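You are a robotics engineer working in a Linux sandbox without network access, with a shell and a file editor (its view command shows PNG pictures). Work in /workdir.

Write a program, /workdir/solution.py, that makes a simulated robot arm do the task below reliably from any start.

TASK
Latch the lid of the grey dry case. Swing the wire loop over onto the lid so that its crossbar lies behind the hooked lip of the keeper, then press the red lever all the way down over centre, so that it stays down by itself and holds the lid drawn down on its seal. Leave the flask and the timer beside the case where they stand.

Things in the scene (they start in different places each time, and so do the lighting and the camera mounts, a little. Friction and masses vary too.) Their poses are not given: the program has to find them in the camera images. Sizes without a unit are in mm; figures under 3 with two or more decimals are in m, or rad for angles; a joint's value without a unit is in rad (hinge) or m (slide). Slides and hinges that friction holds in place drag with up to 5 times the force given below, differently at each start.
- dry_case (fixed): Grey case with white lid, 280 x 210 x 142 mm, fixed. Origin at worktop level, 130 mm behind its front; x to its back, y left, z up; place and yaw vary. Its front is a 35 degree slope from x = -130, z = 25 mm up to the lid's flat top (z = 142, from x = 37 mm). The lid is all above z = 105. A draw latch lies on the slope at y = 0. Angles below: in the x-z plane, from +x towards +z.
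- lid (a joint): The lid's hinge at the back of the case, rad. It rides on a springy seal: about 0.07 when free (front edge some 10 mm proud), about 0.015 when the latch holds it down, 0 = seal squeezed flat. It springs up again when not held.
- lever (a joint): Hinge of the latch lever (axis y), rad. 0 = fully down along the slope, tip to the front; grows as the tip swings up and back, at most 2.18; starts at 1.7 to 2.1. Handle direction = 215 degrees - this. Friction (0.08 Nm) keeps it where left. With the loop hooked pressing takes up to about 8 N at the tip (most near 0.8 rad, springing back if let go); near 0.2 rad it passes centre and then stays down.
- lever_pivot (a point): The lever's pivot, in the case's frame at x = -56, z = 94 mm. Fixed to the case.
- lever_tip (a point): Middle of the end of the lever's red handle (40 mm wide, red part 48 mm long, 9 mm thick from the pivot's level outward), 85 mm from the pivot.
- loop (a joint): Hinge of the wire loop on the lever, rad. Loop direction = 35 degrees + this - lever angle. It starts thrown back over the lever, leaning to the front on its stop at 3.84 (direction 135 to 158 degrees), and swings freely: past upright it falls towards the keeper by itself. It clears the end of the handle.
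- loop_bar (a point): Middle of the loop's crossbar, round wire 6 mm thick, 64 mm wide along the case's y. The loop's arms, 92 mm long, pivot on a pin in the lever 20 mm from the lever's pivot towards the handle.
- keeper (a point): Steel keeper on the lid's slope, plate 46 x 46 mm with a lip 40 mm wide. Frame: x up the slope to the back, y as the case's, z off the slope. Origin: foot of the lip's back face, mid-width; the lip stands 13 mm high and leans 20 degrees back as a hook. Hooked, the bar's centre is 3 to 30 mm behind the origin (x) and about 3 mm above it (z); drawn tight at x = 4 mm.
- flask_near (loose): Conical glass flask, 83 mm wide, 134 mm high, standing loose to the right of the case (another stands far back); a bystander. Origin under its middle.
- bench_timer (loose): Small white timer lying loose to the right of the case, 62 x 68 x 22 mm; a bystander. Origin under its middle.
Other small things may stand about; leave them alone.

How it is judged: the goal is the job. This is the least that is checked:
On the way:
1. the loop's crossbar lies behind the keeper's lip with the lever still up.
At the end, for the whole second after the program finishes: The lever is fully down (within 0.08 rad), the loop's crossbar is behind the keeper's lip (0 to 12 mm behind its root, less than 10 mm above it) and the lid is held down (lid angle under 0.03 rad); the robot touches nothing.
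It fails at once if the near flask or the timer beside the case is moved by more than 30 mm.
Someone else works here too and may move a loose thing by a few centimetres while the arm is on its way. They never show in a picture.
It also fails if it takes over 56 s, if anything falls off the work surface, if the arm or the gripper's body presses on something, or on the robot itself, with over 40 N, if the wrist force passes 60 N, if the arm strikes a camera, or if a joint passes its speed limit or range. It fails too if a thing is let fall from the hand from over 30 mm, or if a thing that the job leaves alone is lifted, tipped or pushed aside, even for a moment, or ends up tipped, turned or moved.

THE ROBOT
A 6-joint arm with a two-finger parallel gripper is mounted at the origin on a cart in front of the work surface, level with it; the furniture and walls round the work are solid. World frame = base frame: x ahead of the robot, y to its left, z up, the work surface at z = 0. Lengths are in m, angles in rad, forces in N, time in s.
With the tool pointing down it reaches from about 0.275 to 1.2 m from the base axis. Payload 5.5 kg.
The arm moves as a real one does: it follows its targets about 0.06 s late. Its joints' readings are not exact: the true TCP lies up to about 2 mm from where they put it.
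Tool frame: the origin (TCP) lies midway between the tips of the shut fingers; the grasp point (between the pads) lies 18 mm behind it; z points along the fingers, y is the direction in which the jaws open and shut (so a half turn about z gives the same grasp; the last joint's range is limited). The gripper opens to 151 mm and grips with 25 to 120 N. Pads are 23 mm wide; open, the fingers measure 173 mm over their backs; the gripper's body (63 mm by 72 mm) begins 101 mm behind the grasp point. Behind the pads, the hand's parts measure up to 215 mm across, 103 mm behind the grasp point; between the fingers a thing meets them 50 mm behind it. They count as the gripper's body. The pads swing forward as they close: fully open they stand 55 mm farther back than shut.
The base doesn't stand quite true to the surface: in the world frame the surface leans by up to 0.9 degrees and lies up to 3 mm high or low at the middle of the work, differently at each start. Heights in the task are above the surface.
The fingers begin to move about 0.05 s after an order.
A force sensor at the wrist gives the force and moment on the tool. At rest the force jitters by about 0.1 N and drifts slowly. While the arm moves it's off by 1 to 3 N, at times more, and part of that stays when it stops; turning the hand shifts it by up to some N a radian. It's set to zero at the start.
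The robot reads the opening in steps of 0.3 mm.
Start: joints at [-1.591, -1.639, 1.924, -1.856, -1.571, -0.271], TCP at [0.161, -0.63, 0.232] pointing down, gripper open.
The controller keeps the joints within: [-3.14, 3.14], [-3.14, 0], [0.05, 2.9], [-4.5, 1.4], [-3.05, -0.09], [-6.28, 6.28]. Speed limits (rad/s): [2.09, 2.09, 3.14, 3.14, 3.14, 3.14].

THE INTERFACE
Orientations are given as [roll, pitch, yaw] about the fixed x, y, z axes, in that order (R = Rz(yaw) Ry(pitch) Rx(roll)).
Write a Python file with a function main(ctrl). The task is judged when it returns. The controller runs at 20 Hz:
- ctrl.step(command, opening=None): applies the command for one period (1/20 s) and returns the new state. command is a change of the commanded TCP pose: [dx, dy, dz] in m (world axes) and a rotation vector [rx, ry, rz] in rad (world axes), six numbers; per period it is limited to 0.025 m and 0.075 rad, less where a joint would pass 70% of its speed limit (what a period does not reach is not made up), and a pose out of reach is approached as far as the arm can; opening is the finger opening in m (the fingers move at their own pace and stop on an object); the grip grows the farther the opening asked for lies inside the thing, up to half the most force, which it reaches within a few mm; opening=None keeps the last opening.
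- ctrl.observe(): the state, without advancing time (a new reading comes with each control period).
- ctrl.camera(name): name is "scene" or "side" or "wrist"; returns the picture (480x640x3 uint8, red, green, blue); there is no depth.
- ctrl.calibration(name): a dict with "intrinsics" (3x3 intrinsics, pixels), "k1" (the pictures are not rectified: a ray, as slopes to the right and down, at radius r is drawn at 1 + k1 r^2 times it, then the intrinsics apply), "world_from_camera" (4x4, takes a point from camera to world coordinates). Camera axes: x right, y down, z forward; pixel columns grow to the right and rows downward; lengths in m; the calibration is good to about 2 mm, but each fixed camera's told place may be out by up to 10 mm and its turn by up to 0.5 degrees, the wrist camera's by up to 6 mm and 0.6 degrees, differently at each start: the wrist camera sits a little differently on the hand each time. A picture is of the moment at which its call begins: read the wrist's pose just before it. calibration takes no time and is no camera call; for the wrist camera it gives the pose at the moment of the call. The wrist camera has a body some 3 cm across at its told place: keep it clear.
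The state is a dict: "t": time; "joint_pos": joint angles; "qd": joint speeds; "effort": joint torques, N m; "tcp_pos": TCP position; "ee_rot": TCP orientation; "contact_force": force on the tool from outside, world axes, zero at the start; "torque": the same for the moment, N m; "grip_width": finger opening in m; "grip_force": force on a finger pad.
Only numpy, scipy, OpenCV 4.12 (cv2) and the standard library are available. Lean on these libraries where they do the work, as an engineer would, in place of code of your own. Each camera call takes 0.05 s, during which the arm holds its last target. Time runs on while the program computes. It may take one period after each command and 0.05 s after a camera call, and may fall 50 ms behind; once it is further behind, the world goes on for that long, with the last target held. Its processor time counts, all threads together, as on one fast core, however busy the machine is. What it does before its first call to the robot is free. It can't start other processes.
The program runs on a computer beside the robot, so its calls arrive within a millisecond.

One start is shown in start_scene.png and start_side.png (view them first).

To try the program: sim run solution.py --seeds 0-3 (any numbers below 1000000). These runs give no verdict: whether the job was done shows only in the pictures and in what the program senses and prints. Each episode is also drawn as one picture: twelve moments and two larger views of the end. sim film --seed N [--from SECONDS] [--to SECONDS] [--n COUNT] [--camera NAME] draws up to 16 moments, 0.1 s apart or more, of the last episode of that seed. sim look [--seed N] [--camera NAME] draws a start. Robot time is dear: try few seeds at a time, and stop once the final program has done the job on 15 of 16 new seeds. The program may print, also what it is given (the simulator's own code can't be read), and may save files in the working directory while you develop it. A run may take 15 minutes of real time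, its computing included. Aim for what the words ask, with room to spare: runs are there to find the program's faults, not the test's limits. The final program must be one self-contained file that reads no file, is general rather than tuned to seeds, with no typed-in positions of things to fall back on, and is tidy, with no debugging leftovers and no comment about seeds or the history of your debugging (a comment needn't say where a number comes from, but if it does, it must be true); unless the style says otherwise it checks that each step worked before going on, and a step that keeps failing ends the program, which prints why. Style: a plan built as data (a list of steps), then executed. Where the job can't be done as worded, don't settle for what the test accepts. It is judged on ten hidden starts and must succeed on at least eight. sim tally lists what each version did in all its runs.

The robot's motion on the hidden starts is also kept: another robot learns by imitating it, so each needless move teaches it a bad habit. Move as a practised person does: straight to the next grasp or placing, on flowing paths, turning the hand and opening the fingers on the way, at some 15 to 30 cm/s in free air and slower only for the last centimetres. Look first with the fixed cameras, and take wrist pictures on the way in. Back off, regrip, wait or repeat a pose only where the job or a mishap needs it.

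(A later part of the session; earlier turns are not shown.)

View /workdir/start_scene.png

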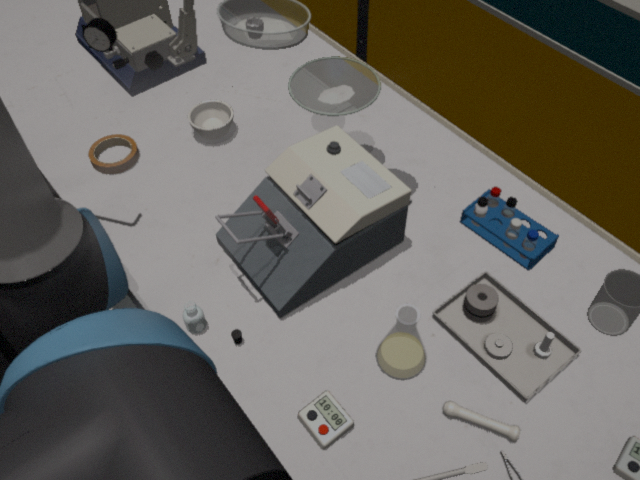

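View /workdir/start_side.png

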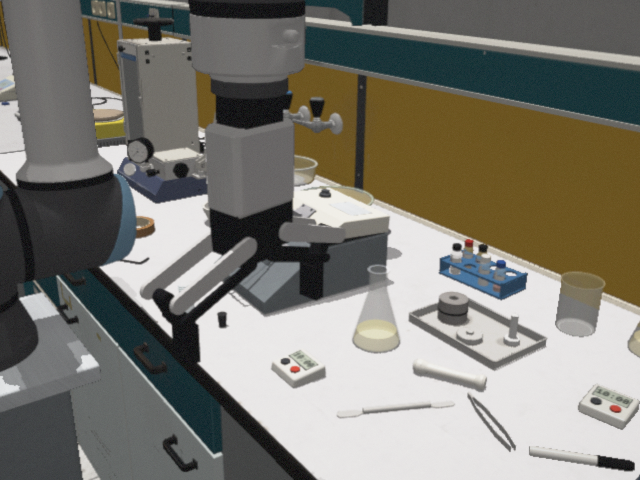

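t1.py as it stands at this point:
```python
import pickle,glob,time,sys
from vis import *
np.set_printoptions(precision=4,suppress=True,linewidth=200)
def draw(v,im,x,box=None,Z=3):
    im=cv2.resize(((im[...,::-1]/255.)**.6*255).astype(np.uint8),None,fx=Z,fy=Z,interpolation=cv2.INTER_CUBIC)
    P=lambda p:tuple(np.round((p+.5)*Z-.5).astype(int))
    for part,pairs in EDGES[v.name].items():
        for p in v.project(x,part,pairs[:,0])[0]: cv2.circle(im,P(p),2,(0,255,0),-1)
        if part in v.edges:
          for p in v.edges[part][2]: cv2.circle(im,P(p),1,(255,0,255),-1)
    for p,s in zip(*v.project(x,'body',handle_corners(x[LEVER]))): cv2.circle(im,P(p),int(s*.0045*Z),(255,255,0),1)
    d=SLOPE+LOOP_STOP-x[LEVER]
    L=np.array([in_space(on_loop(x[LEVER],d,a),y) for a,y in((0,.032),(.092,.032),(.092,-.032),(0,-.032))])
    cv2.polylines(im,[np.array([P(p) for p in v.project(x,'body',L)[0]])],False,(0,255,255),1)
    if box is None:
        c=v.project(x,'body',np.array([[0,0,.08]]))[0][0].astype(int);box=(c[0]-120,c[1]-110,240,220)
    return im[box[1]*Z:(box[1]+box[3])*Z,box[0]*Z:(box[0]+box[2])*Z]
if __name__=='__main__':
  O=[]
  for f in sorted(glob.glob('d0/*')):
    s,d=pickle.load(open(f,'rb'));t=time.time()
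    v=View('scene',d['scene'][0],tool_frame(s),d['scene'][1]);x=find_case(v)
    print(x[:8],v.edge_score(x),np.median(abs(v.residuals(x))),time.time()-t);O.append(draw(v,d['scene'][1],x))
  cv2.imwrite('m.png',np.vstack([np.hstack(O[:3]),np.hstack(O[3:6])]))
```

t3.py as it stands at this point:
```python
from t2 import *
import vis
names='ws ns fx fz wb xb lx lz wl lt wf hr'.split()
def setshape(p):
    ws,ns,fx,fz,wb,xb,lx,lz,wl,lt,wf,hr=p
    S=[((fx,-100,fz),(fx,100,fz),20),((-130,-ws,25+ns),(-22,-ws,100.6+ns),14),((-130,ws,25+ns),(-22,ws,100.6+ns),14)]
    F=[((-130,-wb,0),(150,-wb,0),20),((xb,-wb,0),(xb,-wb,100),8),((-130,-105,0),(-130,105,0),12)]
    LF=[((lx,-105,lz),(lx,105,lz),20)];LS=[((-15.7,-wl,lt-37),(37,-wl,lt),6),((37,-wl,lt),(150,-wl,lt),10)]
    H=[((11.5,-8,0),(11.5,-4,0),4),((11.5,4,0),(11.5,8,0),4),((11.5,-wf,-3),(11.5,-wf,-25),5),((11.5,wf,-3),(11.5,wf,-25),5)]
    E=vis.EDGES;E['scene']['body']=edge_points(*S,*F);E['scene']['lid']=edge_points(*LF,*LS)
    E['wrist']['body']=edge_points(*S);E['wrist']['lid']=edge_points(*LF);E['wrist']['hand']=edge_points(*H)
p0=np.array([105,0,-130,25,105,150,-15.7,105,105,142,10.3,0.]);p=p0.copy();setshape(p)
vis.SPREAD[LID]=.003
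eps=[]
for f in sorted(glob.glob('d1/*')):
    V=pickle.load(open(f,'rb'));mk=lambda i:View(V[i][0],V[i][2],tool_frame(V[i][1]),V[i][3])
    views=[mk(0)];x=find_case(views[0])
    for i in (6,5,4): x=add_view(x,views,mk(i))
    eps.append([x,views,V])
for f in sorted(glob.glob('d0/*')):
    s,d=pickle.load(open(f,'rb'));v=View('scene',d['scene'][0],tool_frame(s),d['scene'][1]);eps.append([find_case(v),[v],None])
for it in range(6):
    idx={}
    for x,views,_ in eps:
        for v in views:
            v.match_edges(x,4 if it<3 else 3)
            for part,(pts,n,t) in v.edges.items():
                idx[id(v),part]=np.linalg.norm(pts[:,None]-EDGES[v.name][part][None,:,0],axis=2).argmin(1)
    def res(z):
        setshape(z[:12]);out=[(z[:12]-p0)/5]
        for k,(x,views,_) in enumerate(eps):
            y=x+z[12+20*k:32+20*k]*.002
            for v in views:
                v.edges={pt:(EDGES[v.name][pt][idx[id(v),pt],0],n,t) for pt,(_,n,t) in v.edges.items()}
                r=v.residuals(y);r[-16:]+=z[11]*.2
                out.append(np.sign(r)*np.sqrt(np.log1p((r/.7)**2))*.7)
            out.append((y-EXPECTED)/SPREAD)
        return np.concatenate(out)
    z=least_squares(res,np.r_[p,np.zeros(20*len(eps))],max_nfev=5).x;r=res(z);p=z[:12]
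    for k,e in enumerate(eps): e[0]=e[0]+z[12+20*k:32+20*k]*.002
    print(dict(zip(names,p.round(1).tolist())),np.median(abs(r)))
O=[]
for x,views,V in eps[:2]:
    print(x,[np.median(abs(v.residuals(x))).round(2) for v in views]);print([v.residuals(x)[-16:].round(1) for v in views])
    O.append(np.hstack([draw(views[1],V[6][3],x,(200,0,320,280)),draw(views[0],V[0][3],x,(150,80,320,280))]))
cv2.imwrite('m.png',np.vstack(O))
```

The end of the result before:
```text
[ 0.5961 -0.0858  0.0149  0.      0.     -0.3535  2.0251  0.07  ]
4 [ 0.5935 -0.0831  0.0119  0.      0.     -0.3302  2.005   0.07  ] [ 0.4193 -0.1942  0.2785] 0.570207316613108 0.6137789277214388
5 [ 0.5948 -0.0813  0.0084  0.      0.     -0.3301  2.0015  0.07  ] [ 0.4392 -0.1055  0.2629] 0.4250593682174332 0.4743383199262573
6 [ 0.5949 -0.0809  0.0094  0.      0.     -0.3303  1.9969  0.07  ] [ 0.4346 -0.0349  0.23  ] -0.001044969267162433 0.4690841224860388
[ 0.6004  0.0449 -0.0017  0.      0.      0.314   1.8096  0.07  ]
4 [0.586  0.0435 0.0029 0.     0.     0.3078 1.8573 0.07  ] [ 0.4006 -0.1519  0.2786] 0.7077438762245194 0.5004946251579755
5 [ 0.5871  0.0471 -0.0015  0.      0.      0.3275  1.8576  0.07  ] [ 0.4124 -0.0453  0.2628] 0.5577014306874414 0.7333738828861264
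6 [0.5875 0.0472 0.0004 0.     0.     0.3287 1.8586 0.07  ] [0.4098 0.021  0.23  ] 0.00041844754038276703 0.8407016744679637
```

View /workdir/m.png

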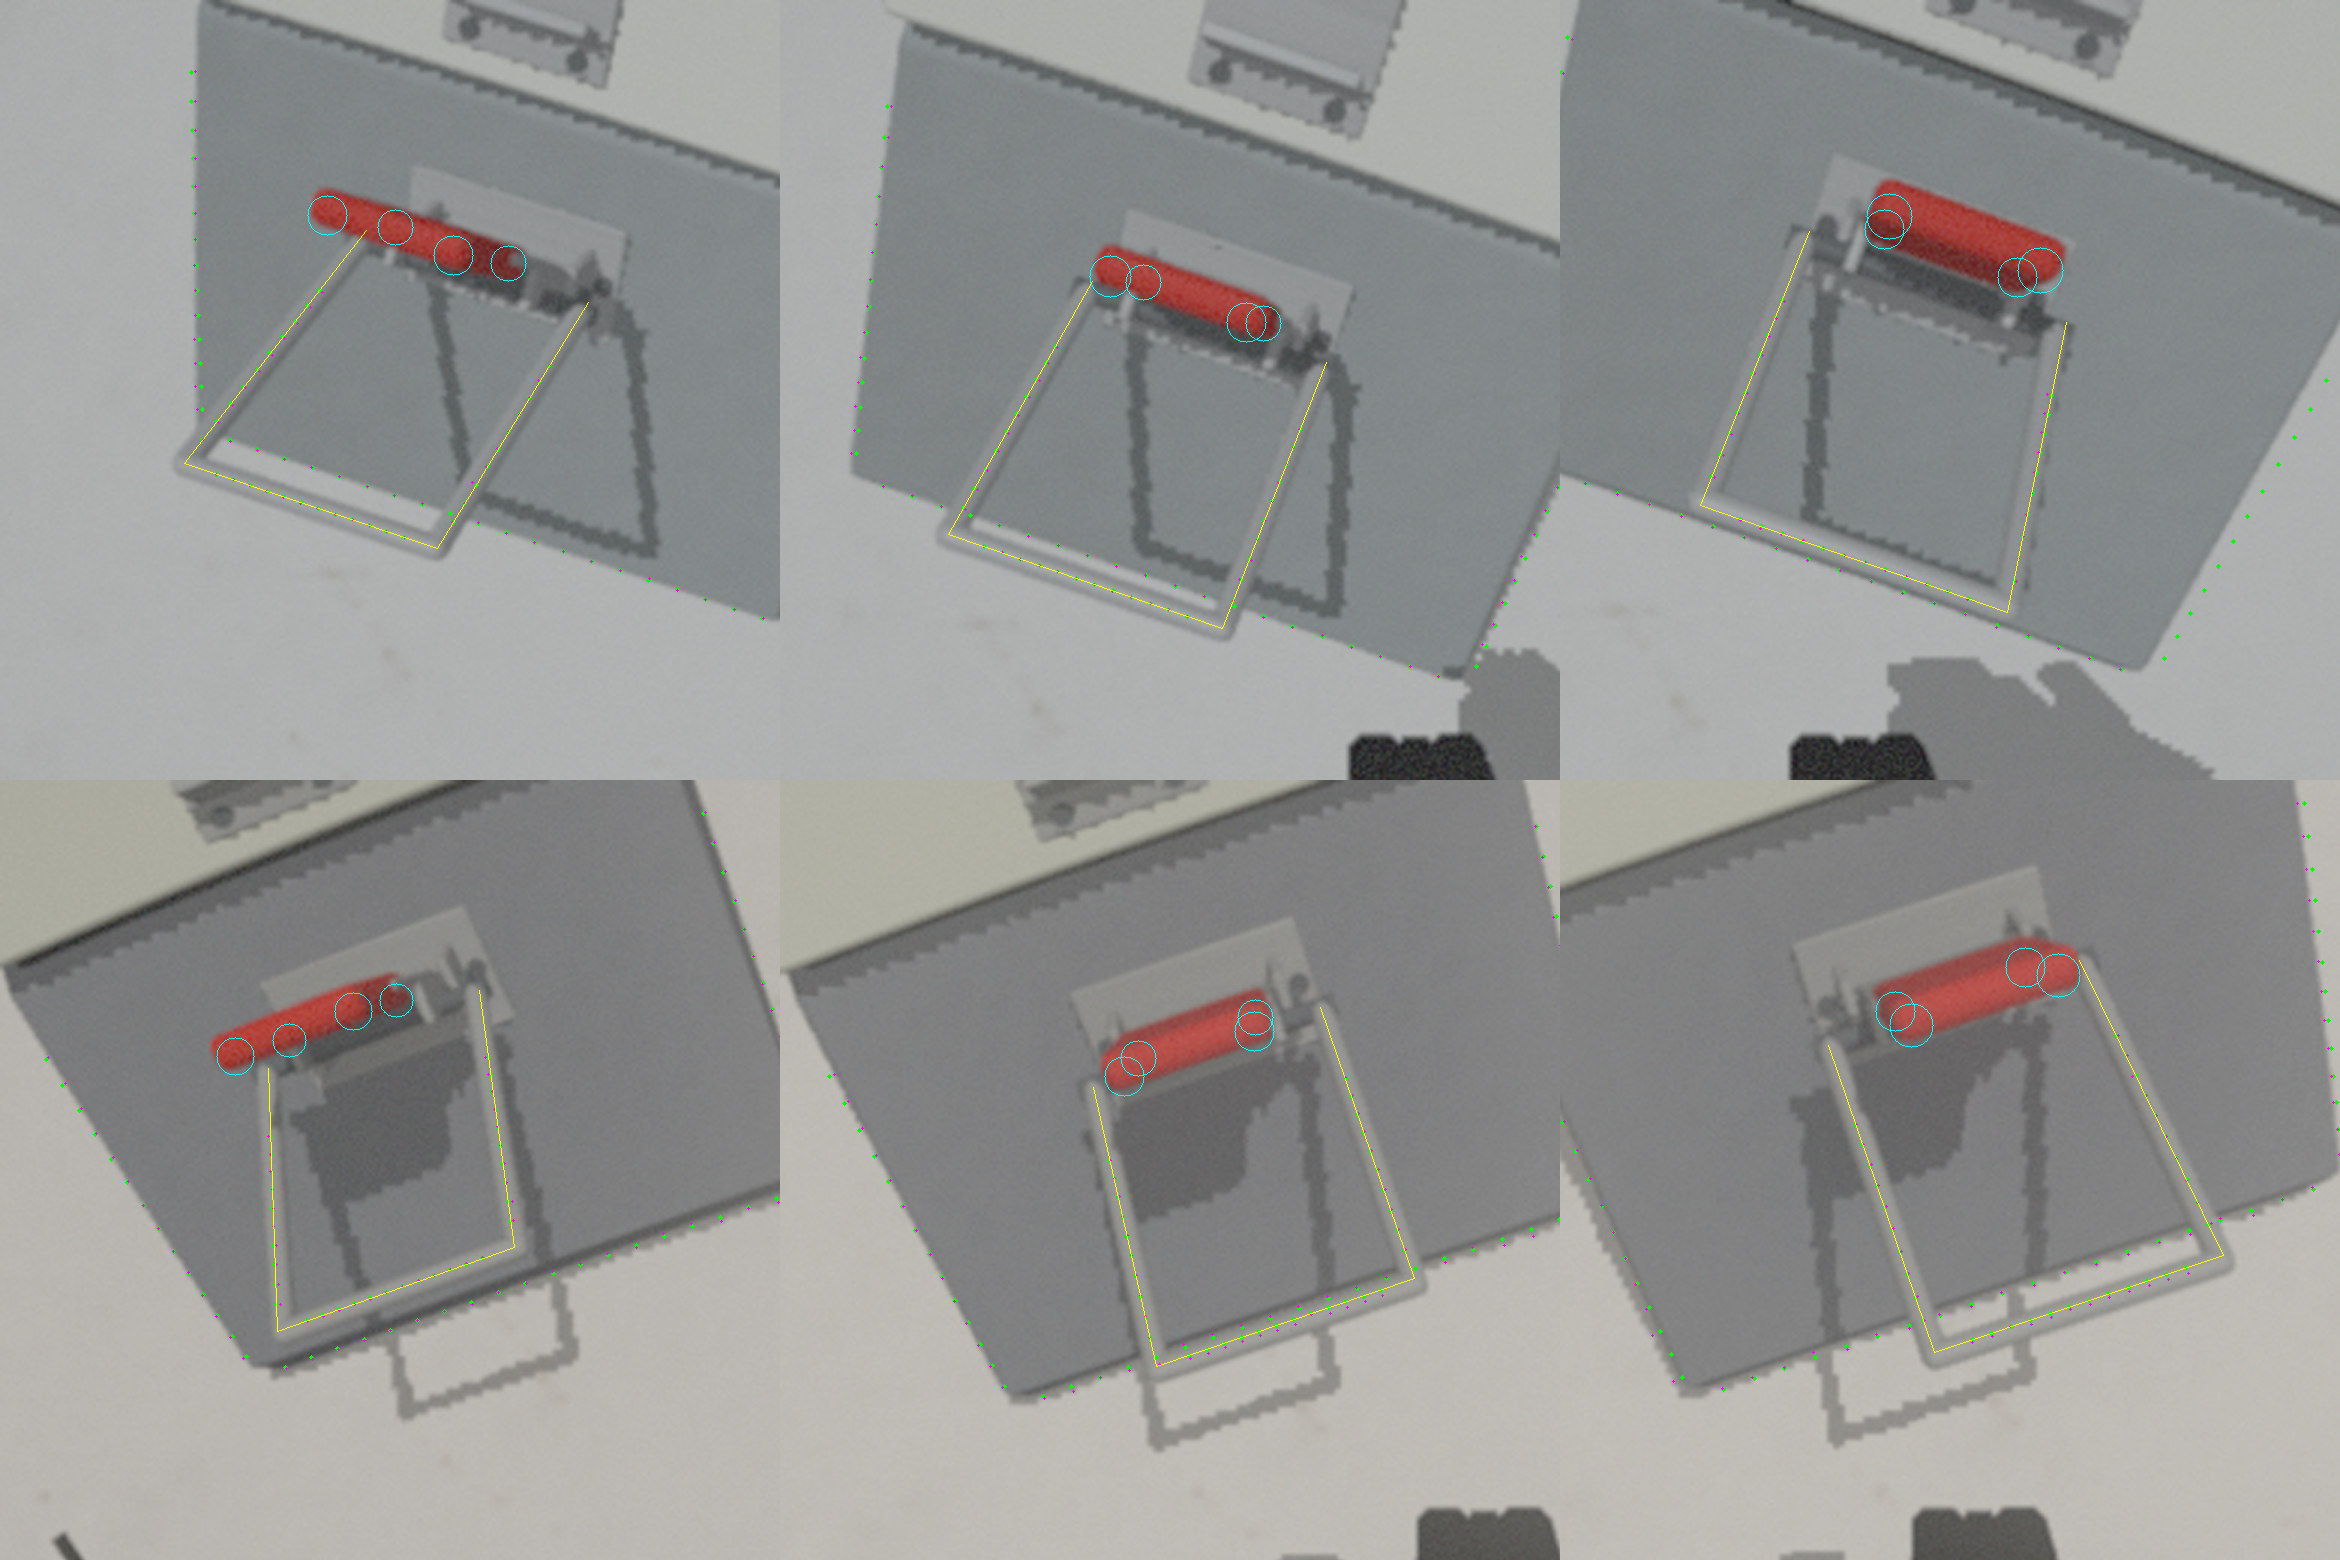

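```bash
cd /workdir; python3 - <<'E'
s=open('t3.py').read()
s=s.replace("wf hr'","wf hr ho hl hw hb ll lw lo ls'").replace("wf,hr=p","wf,hr,ho,hl,hw,hb,ll,lw,lo,ls=p")
s=s.replace("    E=vis.EDGES;","""    vis.handle_corners=lambda lever:np.array([in_space(on_lever(lever,a*MM,ho*MM),sd*hw*MM) for a in (hb,hl) for sd in (-1,1)])
    vis.EDGES['wrist']['loop']=edge_points(((ll,-28,ls),(ll,28,ls),12),((20,-lw,lo),(90,-lw,ls),10),((20,lw,lo),(90,lw,ls),10))
    E=vis.EDGES;""")
s=s.replace("10.3,0.]","10.3,0.,4.5,80.5,15.5,41.5,92,32,0,0]").replace("z[:12]","z[:20]").replace("12+20*k:32+20*k","20+20*k:40+20*k")
s=s.replace("vis.SPREAD[LID]=.003","vis.SPREAD[LID]=.003;vis.SPREAD[2:5]/=2;vis.SPREAD[8:]/=2").replace("range(6)","range(8)").replace("4 if it<3 else 3","6 if it<3 else 3").replace("(z[:20]-p0)/5","(z[:20]-p0)/2")
s=s.replace("O=[]","O=[]\nimport t1;t1.handle_corners=vis.handle_corners")
open('t3.py','w').write(s)
E
OMP_NUM_THREADS=1 python3 t3.py
```

View /workdir/m.png

```text
{'ws': 105.0, 'ns': 1.3, 'fx': -131.7, 'fz': 26.6, 'wb': 101.8, 'xb': 150.1, 'lx': -10.9, 'lz': 104.7, 'wl': 103.7, 'lt': 139.2, 'wf': 10.7, 'hr': -2.3, 'ho': 3.6, 'hl': 81.6, 'hw': 15.8, 'hb': 43.7, 'll': 95.4, 'lw': 32.1, 'lo': 1.2, 'ls': 1.5} 0.37720283678395267
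{'ws': 104.9, 'ns': 0.6, 'fx': -132.6, 'fz': 26.5, 'wb': 102.1, 'xb': 150.4, 'lx': -11.2, 'lz': 106.5, 'wl': 103.9, 'lt': 139.2, 'wf': 10.6, 'hr': -1.9, 'ho': 3.4, 'hl': 81.1, 'hw': 15.8, 'hb': 43.6, 'll': 95.5, 'lw': 32.0, 'lo': 1.6, 'ls': 1.9} 0.33362088069176665
{'ws': 104.8, 'ns': 0.9, 'fx': -132.3, 'fz': 19.7, 'wb': 101.6, 'xb': 150.8, 'lx': -11.9, 'lz': 108.9, 'wl': 103.7, 'lt': 139.6, 'wf': 10.7, 'hr': -2.0, 'ho': 3.8, 'hl': 81.7, 'hw': 15.8, 'hb': 43.8, 'll': 95.3, 'lw': 32.1, 'lo': 1.4, 'ls': 2.0} 0.29872834873313614
{'ws': 104.7, 'ns': 1.4, 'fx': -132.2, 'fz': 16.2, 'wb': 101.4, 'xb': 150.7, 'lx': -12.1, 'lz': 109.3, 'wl': 103.4, 'lt': 139.5, 'wf': 10.7, 'hr': -2.1, 'ho': 3.7, 'hl': 82.0, 'hw': 15.8, 'hb': 43.9, 'll': 95.1, 'lw': 32.1, 'lo': 1.2, 'ls': 2.4} 0.27248781360990054
{'ws': 104.6, 'ns': 1.4, 'fx': -132.1, 'fz': 15.8, 'wb': 101.3, 'xb': 150.7, 'lx': -12.0, 'lz': 109.1, 'wl': 103.2, 'lt': 139.3, 'wf': 10.7, 'hr': -2.1, 'ho': 3.8, 'hl': 82.1, 'hw': 15.8, 'hb': 43.9, 'll': 95.2, 'lw': 32.1, 'lo': 1.4, 'ls': 2.2} 0.2519388129211055
{'ws': 104.6, 'ns': 1.4, 'fx': -132.1, 'fz': 15.8, 'wb': 101.3, 'xb': 150.7, 'lx': -12.0, 'lz': 109.2, 'wl': 103.3, 'lt': 139.4, 'wf': 10.7, 'hr': -2.1, 'ho': 3.8, 'hl': 82.0, 'hw': 15.8, 'hb': 43.9, 'll': 95.1, 'lw': 32.1, 'lo': 1.4, 'ls': 2.4} 0.25365429127804107
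{'ws': 104.6, 'ns': 1.4, 'fx': -132.1, 'fz': 15.8, 'wb': 101.3, 'xb': 150.6, 'lx': -12.1, 'lz': 109.2, 'wl': 103.2, 'lt': 139.4, 'wf': 10.7, 'hr': -2.0, 'ho': 3.8, 'hl': 82.1, 'hw': 15.8, 'hb': 43.9, 'll': 95.1, 'lw': 32.1, 'lo': 1.4, 'ls': 2.3} 0.2498711086169081
{'ws': 104.6, 'ns': 1.4, 'fx': -132.1, 'fz': 15.9, 'wb': 101.3, 'xb': 150.7, 'lx': -12.0, 'lz': 109.2, 'wl': 103.2, 'lt': 139.4, 'wf': 10.7, 'hr': -2.0, 'ho': 3.8, 'hl': 82.1, 'hw': 15.8, 'hb': 43.9, 'll': 95.1, 'lw': 32.1, 'lo': 1.3, 'ls': 2.3} 0.24813196544506305
[ 0.6004 -0.0812  0.0014  0.0113 -0.0032 -0.3383  2.0346  0.0676 -0.      0.0016  0.0033 -0.0014  0.0014 -0.0047 -0.001  -0.0046  0.0009 -0.0025  0.0036  0.0093] [np.float64(0.26), np.float64(0.51), np.float64(0.26), np.float64(0.26)]
[array([3.3, 3.9, 3.4, 2.7, 2.1, 1.5, 1.1, 1.1, 0.9, 0.6, 0.7, 0.5, 0.7, 0.4, 0.4, 0. ]), array([ 1.6,  1.3,  1.3,  0.9,  1.1,  0.3,  0.4,  0.8,  1.4,  0.6,  0.2, -0.6, -0.2, -0.2, -0.2,  0.1]), array([ 2.2,  1.1,  0.7,  0.1,  0.5,  0.3,  0.1, -0.2,  0.5, -0.1, -0.3, -0.6,  0.2,  0.2,  1. ,  1.2]), array([ 1.8,  0.5, -0. , -0.2,  0.6,  0.7,  0.5, -0.3, -0.6, -0.9, -1. , -1. ,  0.1,  1. ,  1.1,  1.6])]
[ 0.5939  0.0416  0.      0.0027  0.0057  0.3153  1.8416  0.0705 -0.0014  0.0003  0.0004 -0.0003 -0.0012 -0.0017  0.0048 -0.0017 -0.0004  0.0046  0.0008  0.0063] [np.float64(0.25), np.float64(0.27), np.float64(0.25), np.float64(0.25)]
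[array([ 0.7,  0.1, -0.1, -0.4, -0.3, -0.1,  0.7,  0.1,  0.4,  0.3,  0.6,  0.1, -0. , -0.3,  0.1,  0.6]), array([ 1. ,  0.3,  0. ,  0. , -0.3, -0.7, -0.5,  1.6,  1. , -0.3, -0.5, -0.4, -0.3,  0.3,  0.2,  1. ]), array([ 1.4,  0.3,  0.1, -0.2,  0. , -0.7, -0.3,  0.4,  0.6, -0.2, -0.3,  0.1,  0.5,  0. ,  0.5,  1.5]), array([ 0.3, -0.4, -0.2,  0.1, -0.4, -0.4, -0. , -0. ,  0.2, -0.5, -0.1,  0.5,  0.9,  1.1,  2. ,  0.8])]
```

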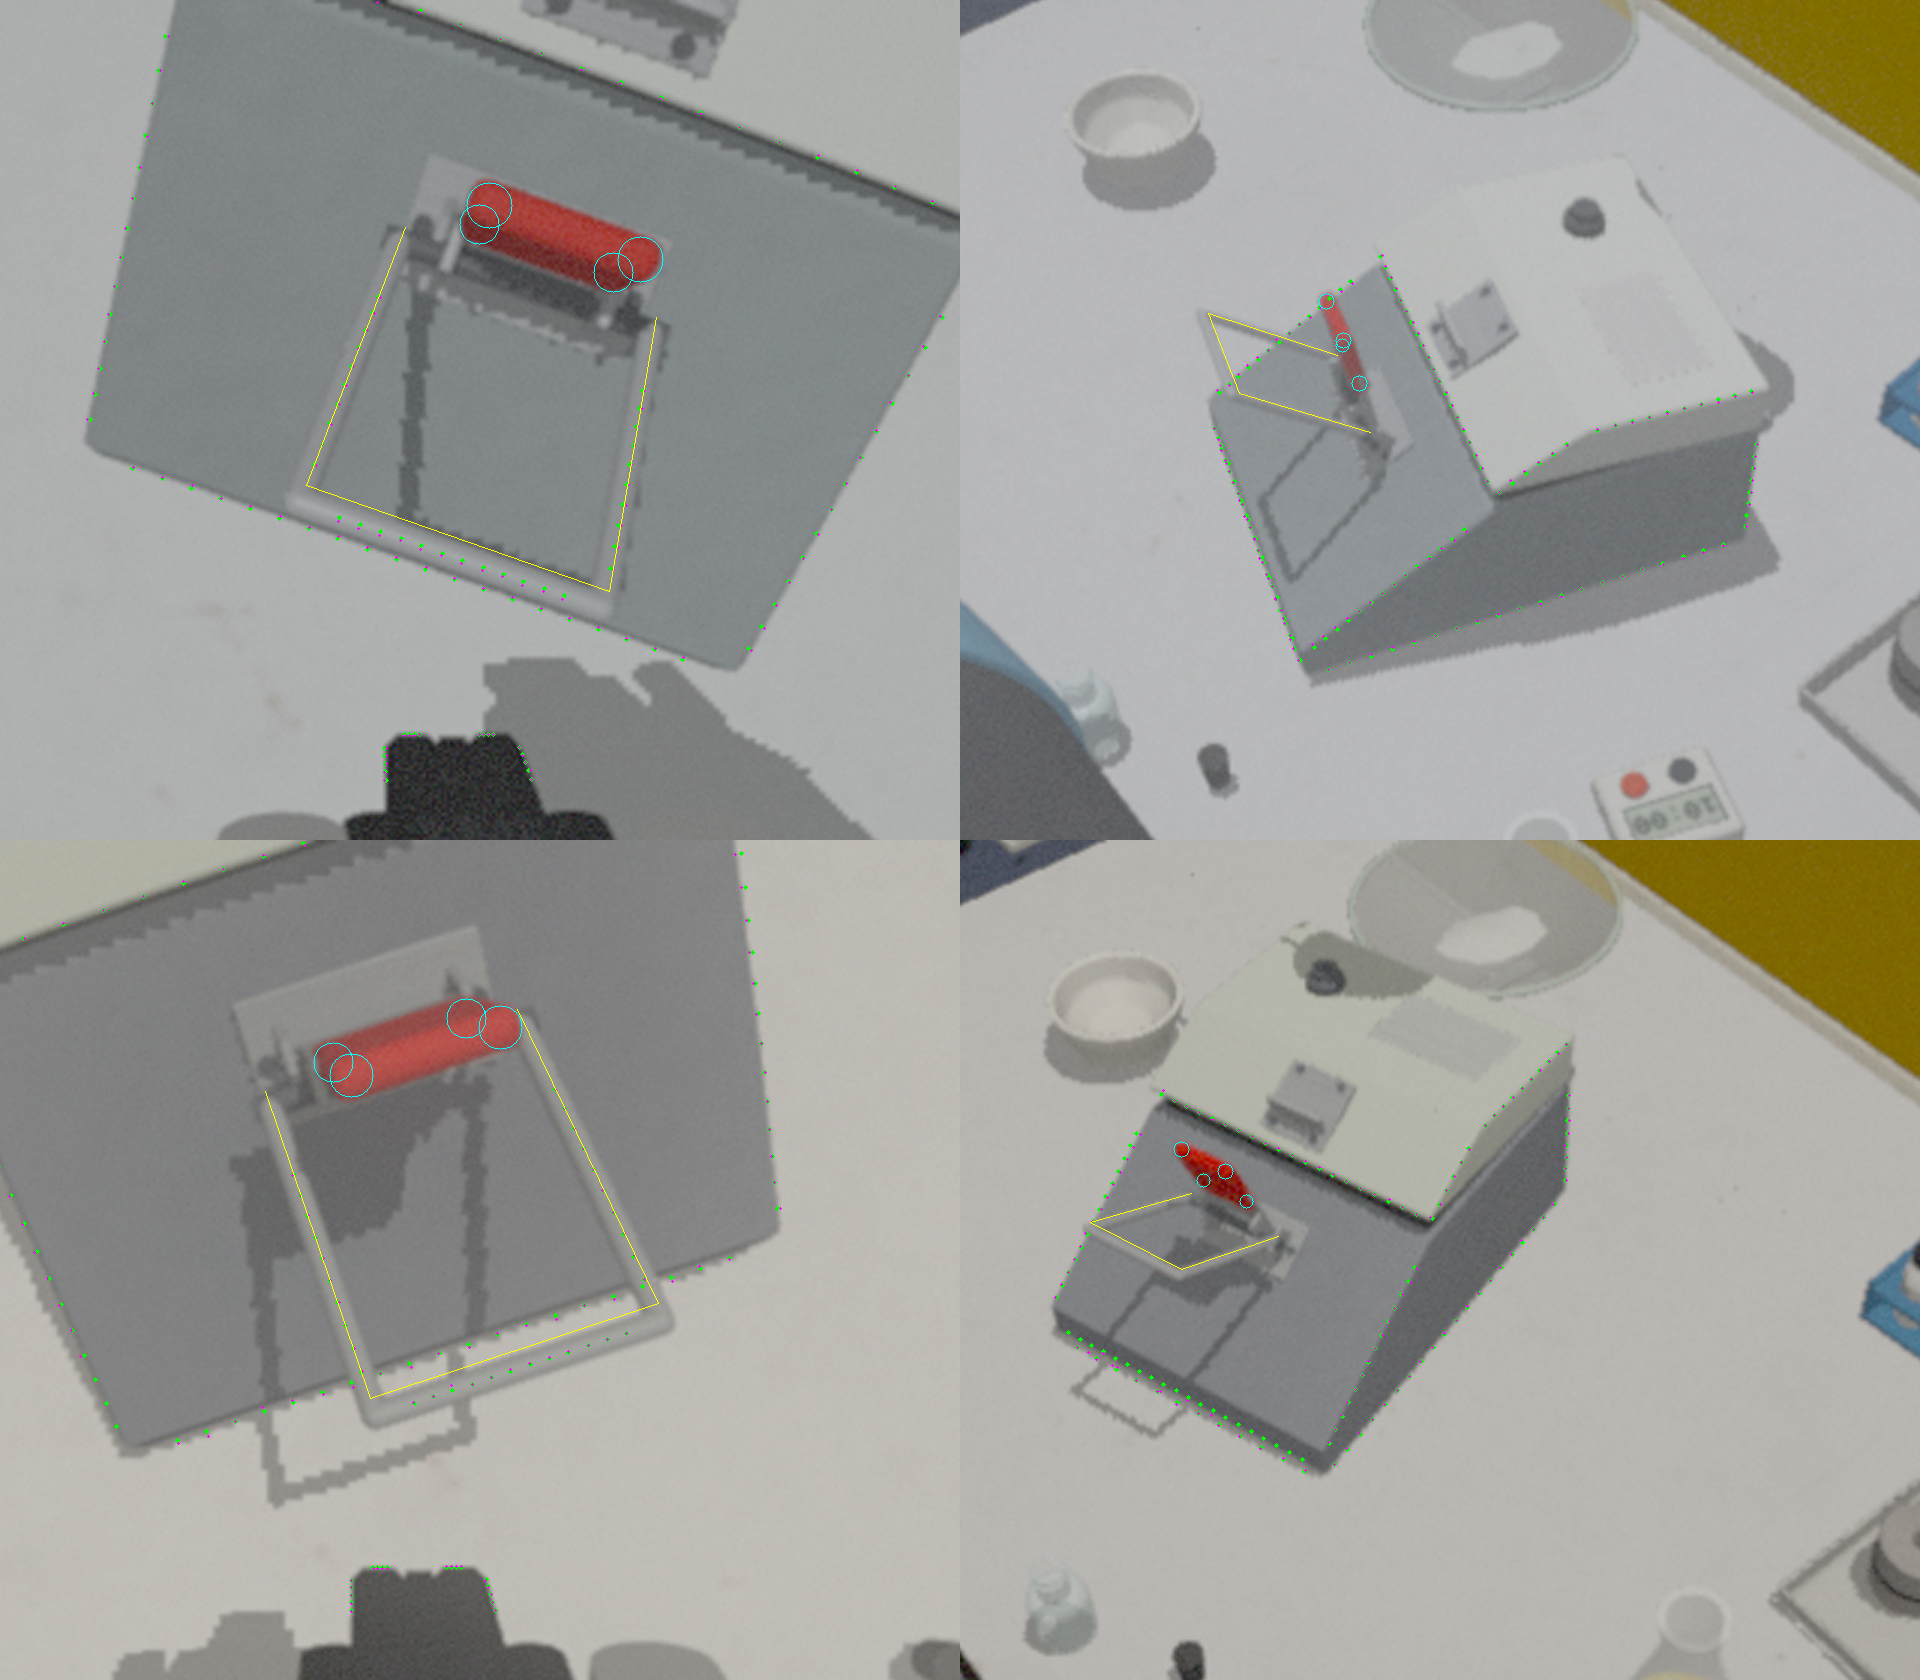

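```bash
cd /workdir; python3 - <<'E'
s=open('t3.py').read()
s=s.replace("    E['wrist']['body']","    E['scene']['loop']=E['wrist']['loop'];E['side']=E['scene']\n    E['wrist']['body']")
s=s.replace("eps=[]","""vis.SPREAD=SPREAD=np.r_[vis.SPREAD,vis.SPREAD[8:14]];vis.EXPECTED=EXPECTED=np.r_[vis.EXPECTED,np.zeros(6)];vis.CAMERA_ERROR['side']=slice(20,26)
eps=[]""")
s=s.replace("    eps.append([x,views,V])","""    v=mk(7);pred=v.project(x,'body',handle_corners(x[LEVER]))[0].mean(0)
    c,b=min(v.red_blobs(),key=lambda cb:np.linalg.norm(cb[0]-pred));v.match_handle(b);x=refine(x,[v],np.r_[20:26])
    for reach in (6,4,3): v.match_edges(x,reach);x=refine(x,[v],np.r_[20:26])
    views.append(v)
    eps.append([x,views,V])""")
s=s.replace("20+20*k:40+20*k","20+26*k:46+26*k").replace("np.zeros(20*len","np.zeros(26*len")
s=s.replace("(z[:20]-p0)/2","(z[:20]-p0)/np.array([2,2,.1,.1,2,2,3,3,2,2,2,2,3,3,2,3,3,2,3,3])")
s=s.replace("draw(views[0],V[0][3],x,(150,80,320,280))","cv2.resize(draw(views[-1],V[7][3],x,(220,160,160,140),6),(960,840))")
open('t3.py','w').write(s)
E
OMP_NUM_THREADS=1 python3 t3.py
```

View /workdir/m.png

```text
{'ws': 104.7, 'ns': -0.9, 'fx': -130.1, 'fz': 25.0, 'wb': 102.7, 'xb': 150.4, 'lx': -10.9, 'lz': 106.7, 'wl': 104.0, 'lt': 138.5, 'wf': 10.6, 'hr': -2.0, 'ho': 3.7, 'hl': 79.8, 'hw': 15.8, 'hb': 42.5, 'll': 92.3, 'lw': 32.2, 'lo': 3.0, 'ls': 4.4} 0.36071053760155625
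{'ws': 104.6, 'ns': -1.1, 'fx': -130.1, 'fz': 25.0, 'wb': 102.4, 'xb': 151.2, 'lx': -10.7, 'lz': 108.1, 'wl': 103.8, 'lt': 138.6, 'wf': 10.6, 'hr': -2.4, 'ho': 4.5, 'hl': 80.2, 'hw': 15.8, 'hb': 42.4, 'll': 92.2, 'lw': 32.2, 'lo': 2.8, 'ls': 4.2} 0.3383224060997238
{'ws': 104.5, 'ns': -0.8, 'fx': -130.2, 'fz': 25.0, 'wb': 102.0, 'xb': 151.9, 'lx': -10.1, 'lz': 108.7, 'wl': 103.6, 'lt': 138.9, 'wf': 10.6, 'hr': -2.4, 'ho': 5.1, 'hl': 80.5, 'hw': 15.8, 'hb': 42.8, 'll': 92.0, 'lw': 32.2, 'lo': 1.8, 'ls': 3.7} 0.33994876693578346
{'ws': 104.4, 'ns': -1.0, 'fx': -130.1, 'fz': 25.0, 'wb': 101.9, 'xb': 151.9, 'lx': -10.2, 'lz': 108.4, 'wl': 103.5, 'lt': 138.6, 'wf': 10.6, 'hr': -2.3, 'ho': 4.9, 'hl': 80.2, 'hw': 15.8, 'hb': 42.3, 'll': 91.8, 'lw': 32.2, 'lo': 2.3, 'ls': 4.0} 0.32809671947678365
{'ws': 104.4, 'ns': -1.1, 'fx': -130.1, 'fz': 25.0, 'wb': 102.1, 'xb': 151.7, 'lx': -10.2, 'lz': 108.2, 'wl': 103.7, 'lt': 138.6, 'wf': 10.6, 'hr': -2.2, 'ho': 4.8, 'hl': 80.1, 'hw': 15.8, 'hb': 42.1, 'll': 91.8, 'lw': 32.2, 'lo': 2.6, 'ls': 4.1} 0.2926587823051941
{'ws': 104.4, 'ns': -1.1, 'fx': -130.1, 'fz': 25.0, 'wb': 102.1, 'xb': 151.7, 'lx': -10.3, 'lz': 108.2, 'wl': 103.7, 'lt': 138.7, 'wf': 10.6, 'hr': -2.2, 'ho': 4.8, 'hl': 80.1, 'hw': 15.7, 'hb': 42.0, 'll': 91.8, 'lw': 32.2, 'lo': 2.6, 'ls': 4.1} 0.2785950095248729
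{'ws': 104.4, 'ns': -1.1, 'fx': -130.1, 'fz': 25.0, 'wb': 102.1, 'xb': 151.7, 'lx': -10.2, 'lz': 108.2, 'wl': 103.7, 'lt': 138.7, 'wf': 10.6, 'hr': -2.2, 'ho': 4.8, 'hl': 80.1, 'hw': 15.7, 'hb': 42.0, 'll': 91.8, 'lw': 32.2, 'lo': 2.6, 'ls': 4.1} 0.26802541712448225
{'ws': 104.4, 'ns': -1.2, 'fx': -130.1, 'fz': 25.0, 'wb': 102.1, 'xb': 151.7, 'lx': -10.3, 'lz': 108.2, 'wl': 103.7, 'lt': 138.6, 'wf': 10.6, 'hr': -2.2, 'ho': 4.8, 'hl': 80.0, 'hw': 15.7, 'hb': 42.0, 'll': 91.7, 'lw': 32.2, 'lo': 2.6, 'ls': 4.2} 0.2673640808979778
[ 0.5986 -0.0802  0.0017  0.011  -0.0022 -0.3384  2.0372  0.0651  0.      0.0015  0.0038 -0.0019  0.0008 -0.0042 -0.0007 -0.0044  0.0024 -0.0019  0.0026  0.0076  0.0012 -0.0015 -0.0052  0.001
  0.0007 -0.0006] [np.float64(0.48), np.float64(0.5), np.float64(0.47), np.float64(0.26), np.float64(0.5)]
[array([3.2, 4. , 3.5, 2.9, 2.2, 1.7, 1.3, 1.1, 0.8, 0.5, 0.5, 0.3, 0.4, 0.2, 0.3, 0. ]), array([ 1. ,  0.8,  1. ,  0.8,  1.5,  0.7,  0.9,  1.3,  1.8,  1.1,  0.6, -0.4, -0.2, -0.5, -0.8, -0.5]), array([ 1.7,  0.7,  0.5,  0.1,  0.7,  0.4,  0.4,  0.2,  1. ,  0.4,  0.1, -0.4,  0.2,  0. ,  0.6,  0.7]), array([ 1.4,  0.2, -0.2, -0.2,  0.7,  0.7,  0.5, -0.1, -0.4, -0.6, -0.7, -0.8,  0.3,  0.8,  0.8,  1.2]), array([2.5, 1.8, 1.1, 0.7, 0.5, 0.2, 0.2, 0.9, 0.9, 1. , 1.2, 1.1, 1.2, 1.4, 1. , 1.4])]
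[ 0.5915  0.0406  0.0004  0.001   0.0118  0.3147  1.8381  0.0702 -0.0013  0.0012 -0.0016 -0.0011 -0.0015 -0.001   0.0047 -0.0013  0.0011  0.0067  0.0011  0.0061 -0.0019 -0.0026 -0.0003  0.0032
 -0.004  -0.0005] [np.float64(0.26), np.float64(0.27), np.float64(0.26), np.float64(0.42), np.float64(0.48)]
[array([ 1. ,  0.2, -0.3, -0.8, -0.8, -0.7,  0.2, -0.4,  0.1,  0.2,  0.6,  0.4,  0.4,  0.2,  0.6,  1. ]), array([ 1.1,  0.4,  0.1,  0.1, -0.3, -0.8, -0.4,  1.5,  0.8, -0.5, -0.8, -0.6, -0.5,  0.4,  0.3,  1.1]), array([ 1.3,  0.2,  0.1, -0.2,  0.1, -0.6, -0.1,  0.5,  0.7, -0.1, -0.5, -0.2,  0.2, -0.3,  0.3,  1.4]), array([ 0.2, -0.4, -0.1,  0.3, -0.3, -0.2,  0.2,  0.3,  0.5, -0.2,  0. ,  0.6,  0.6,  0.7,  1.7,  0.5]), array([ 1. ,  0.6,  0.4, -0. , -0.1, -0.1,  0.6, -0.5,  0.7,  0.6,  0.8,  0.6,  0.7,  0.6,  1. ,  0.8])]
```

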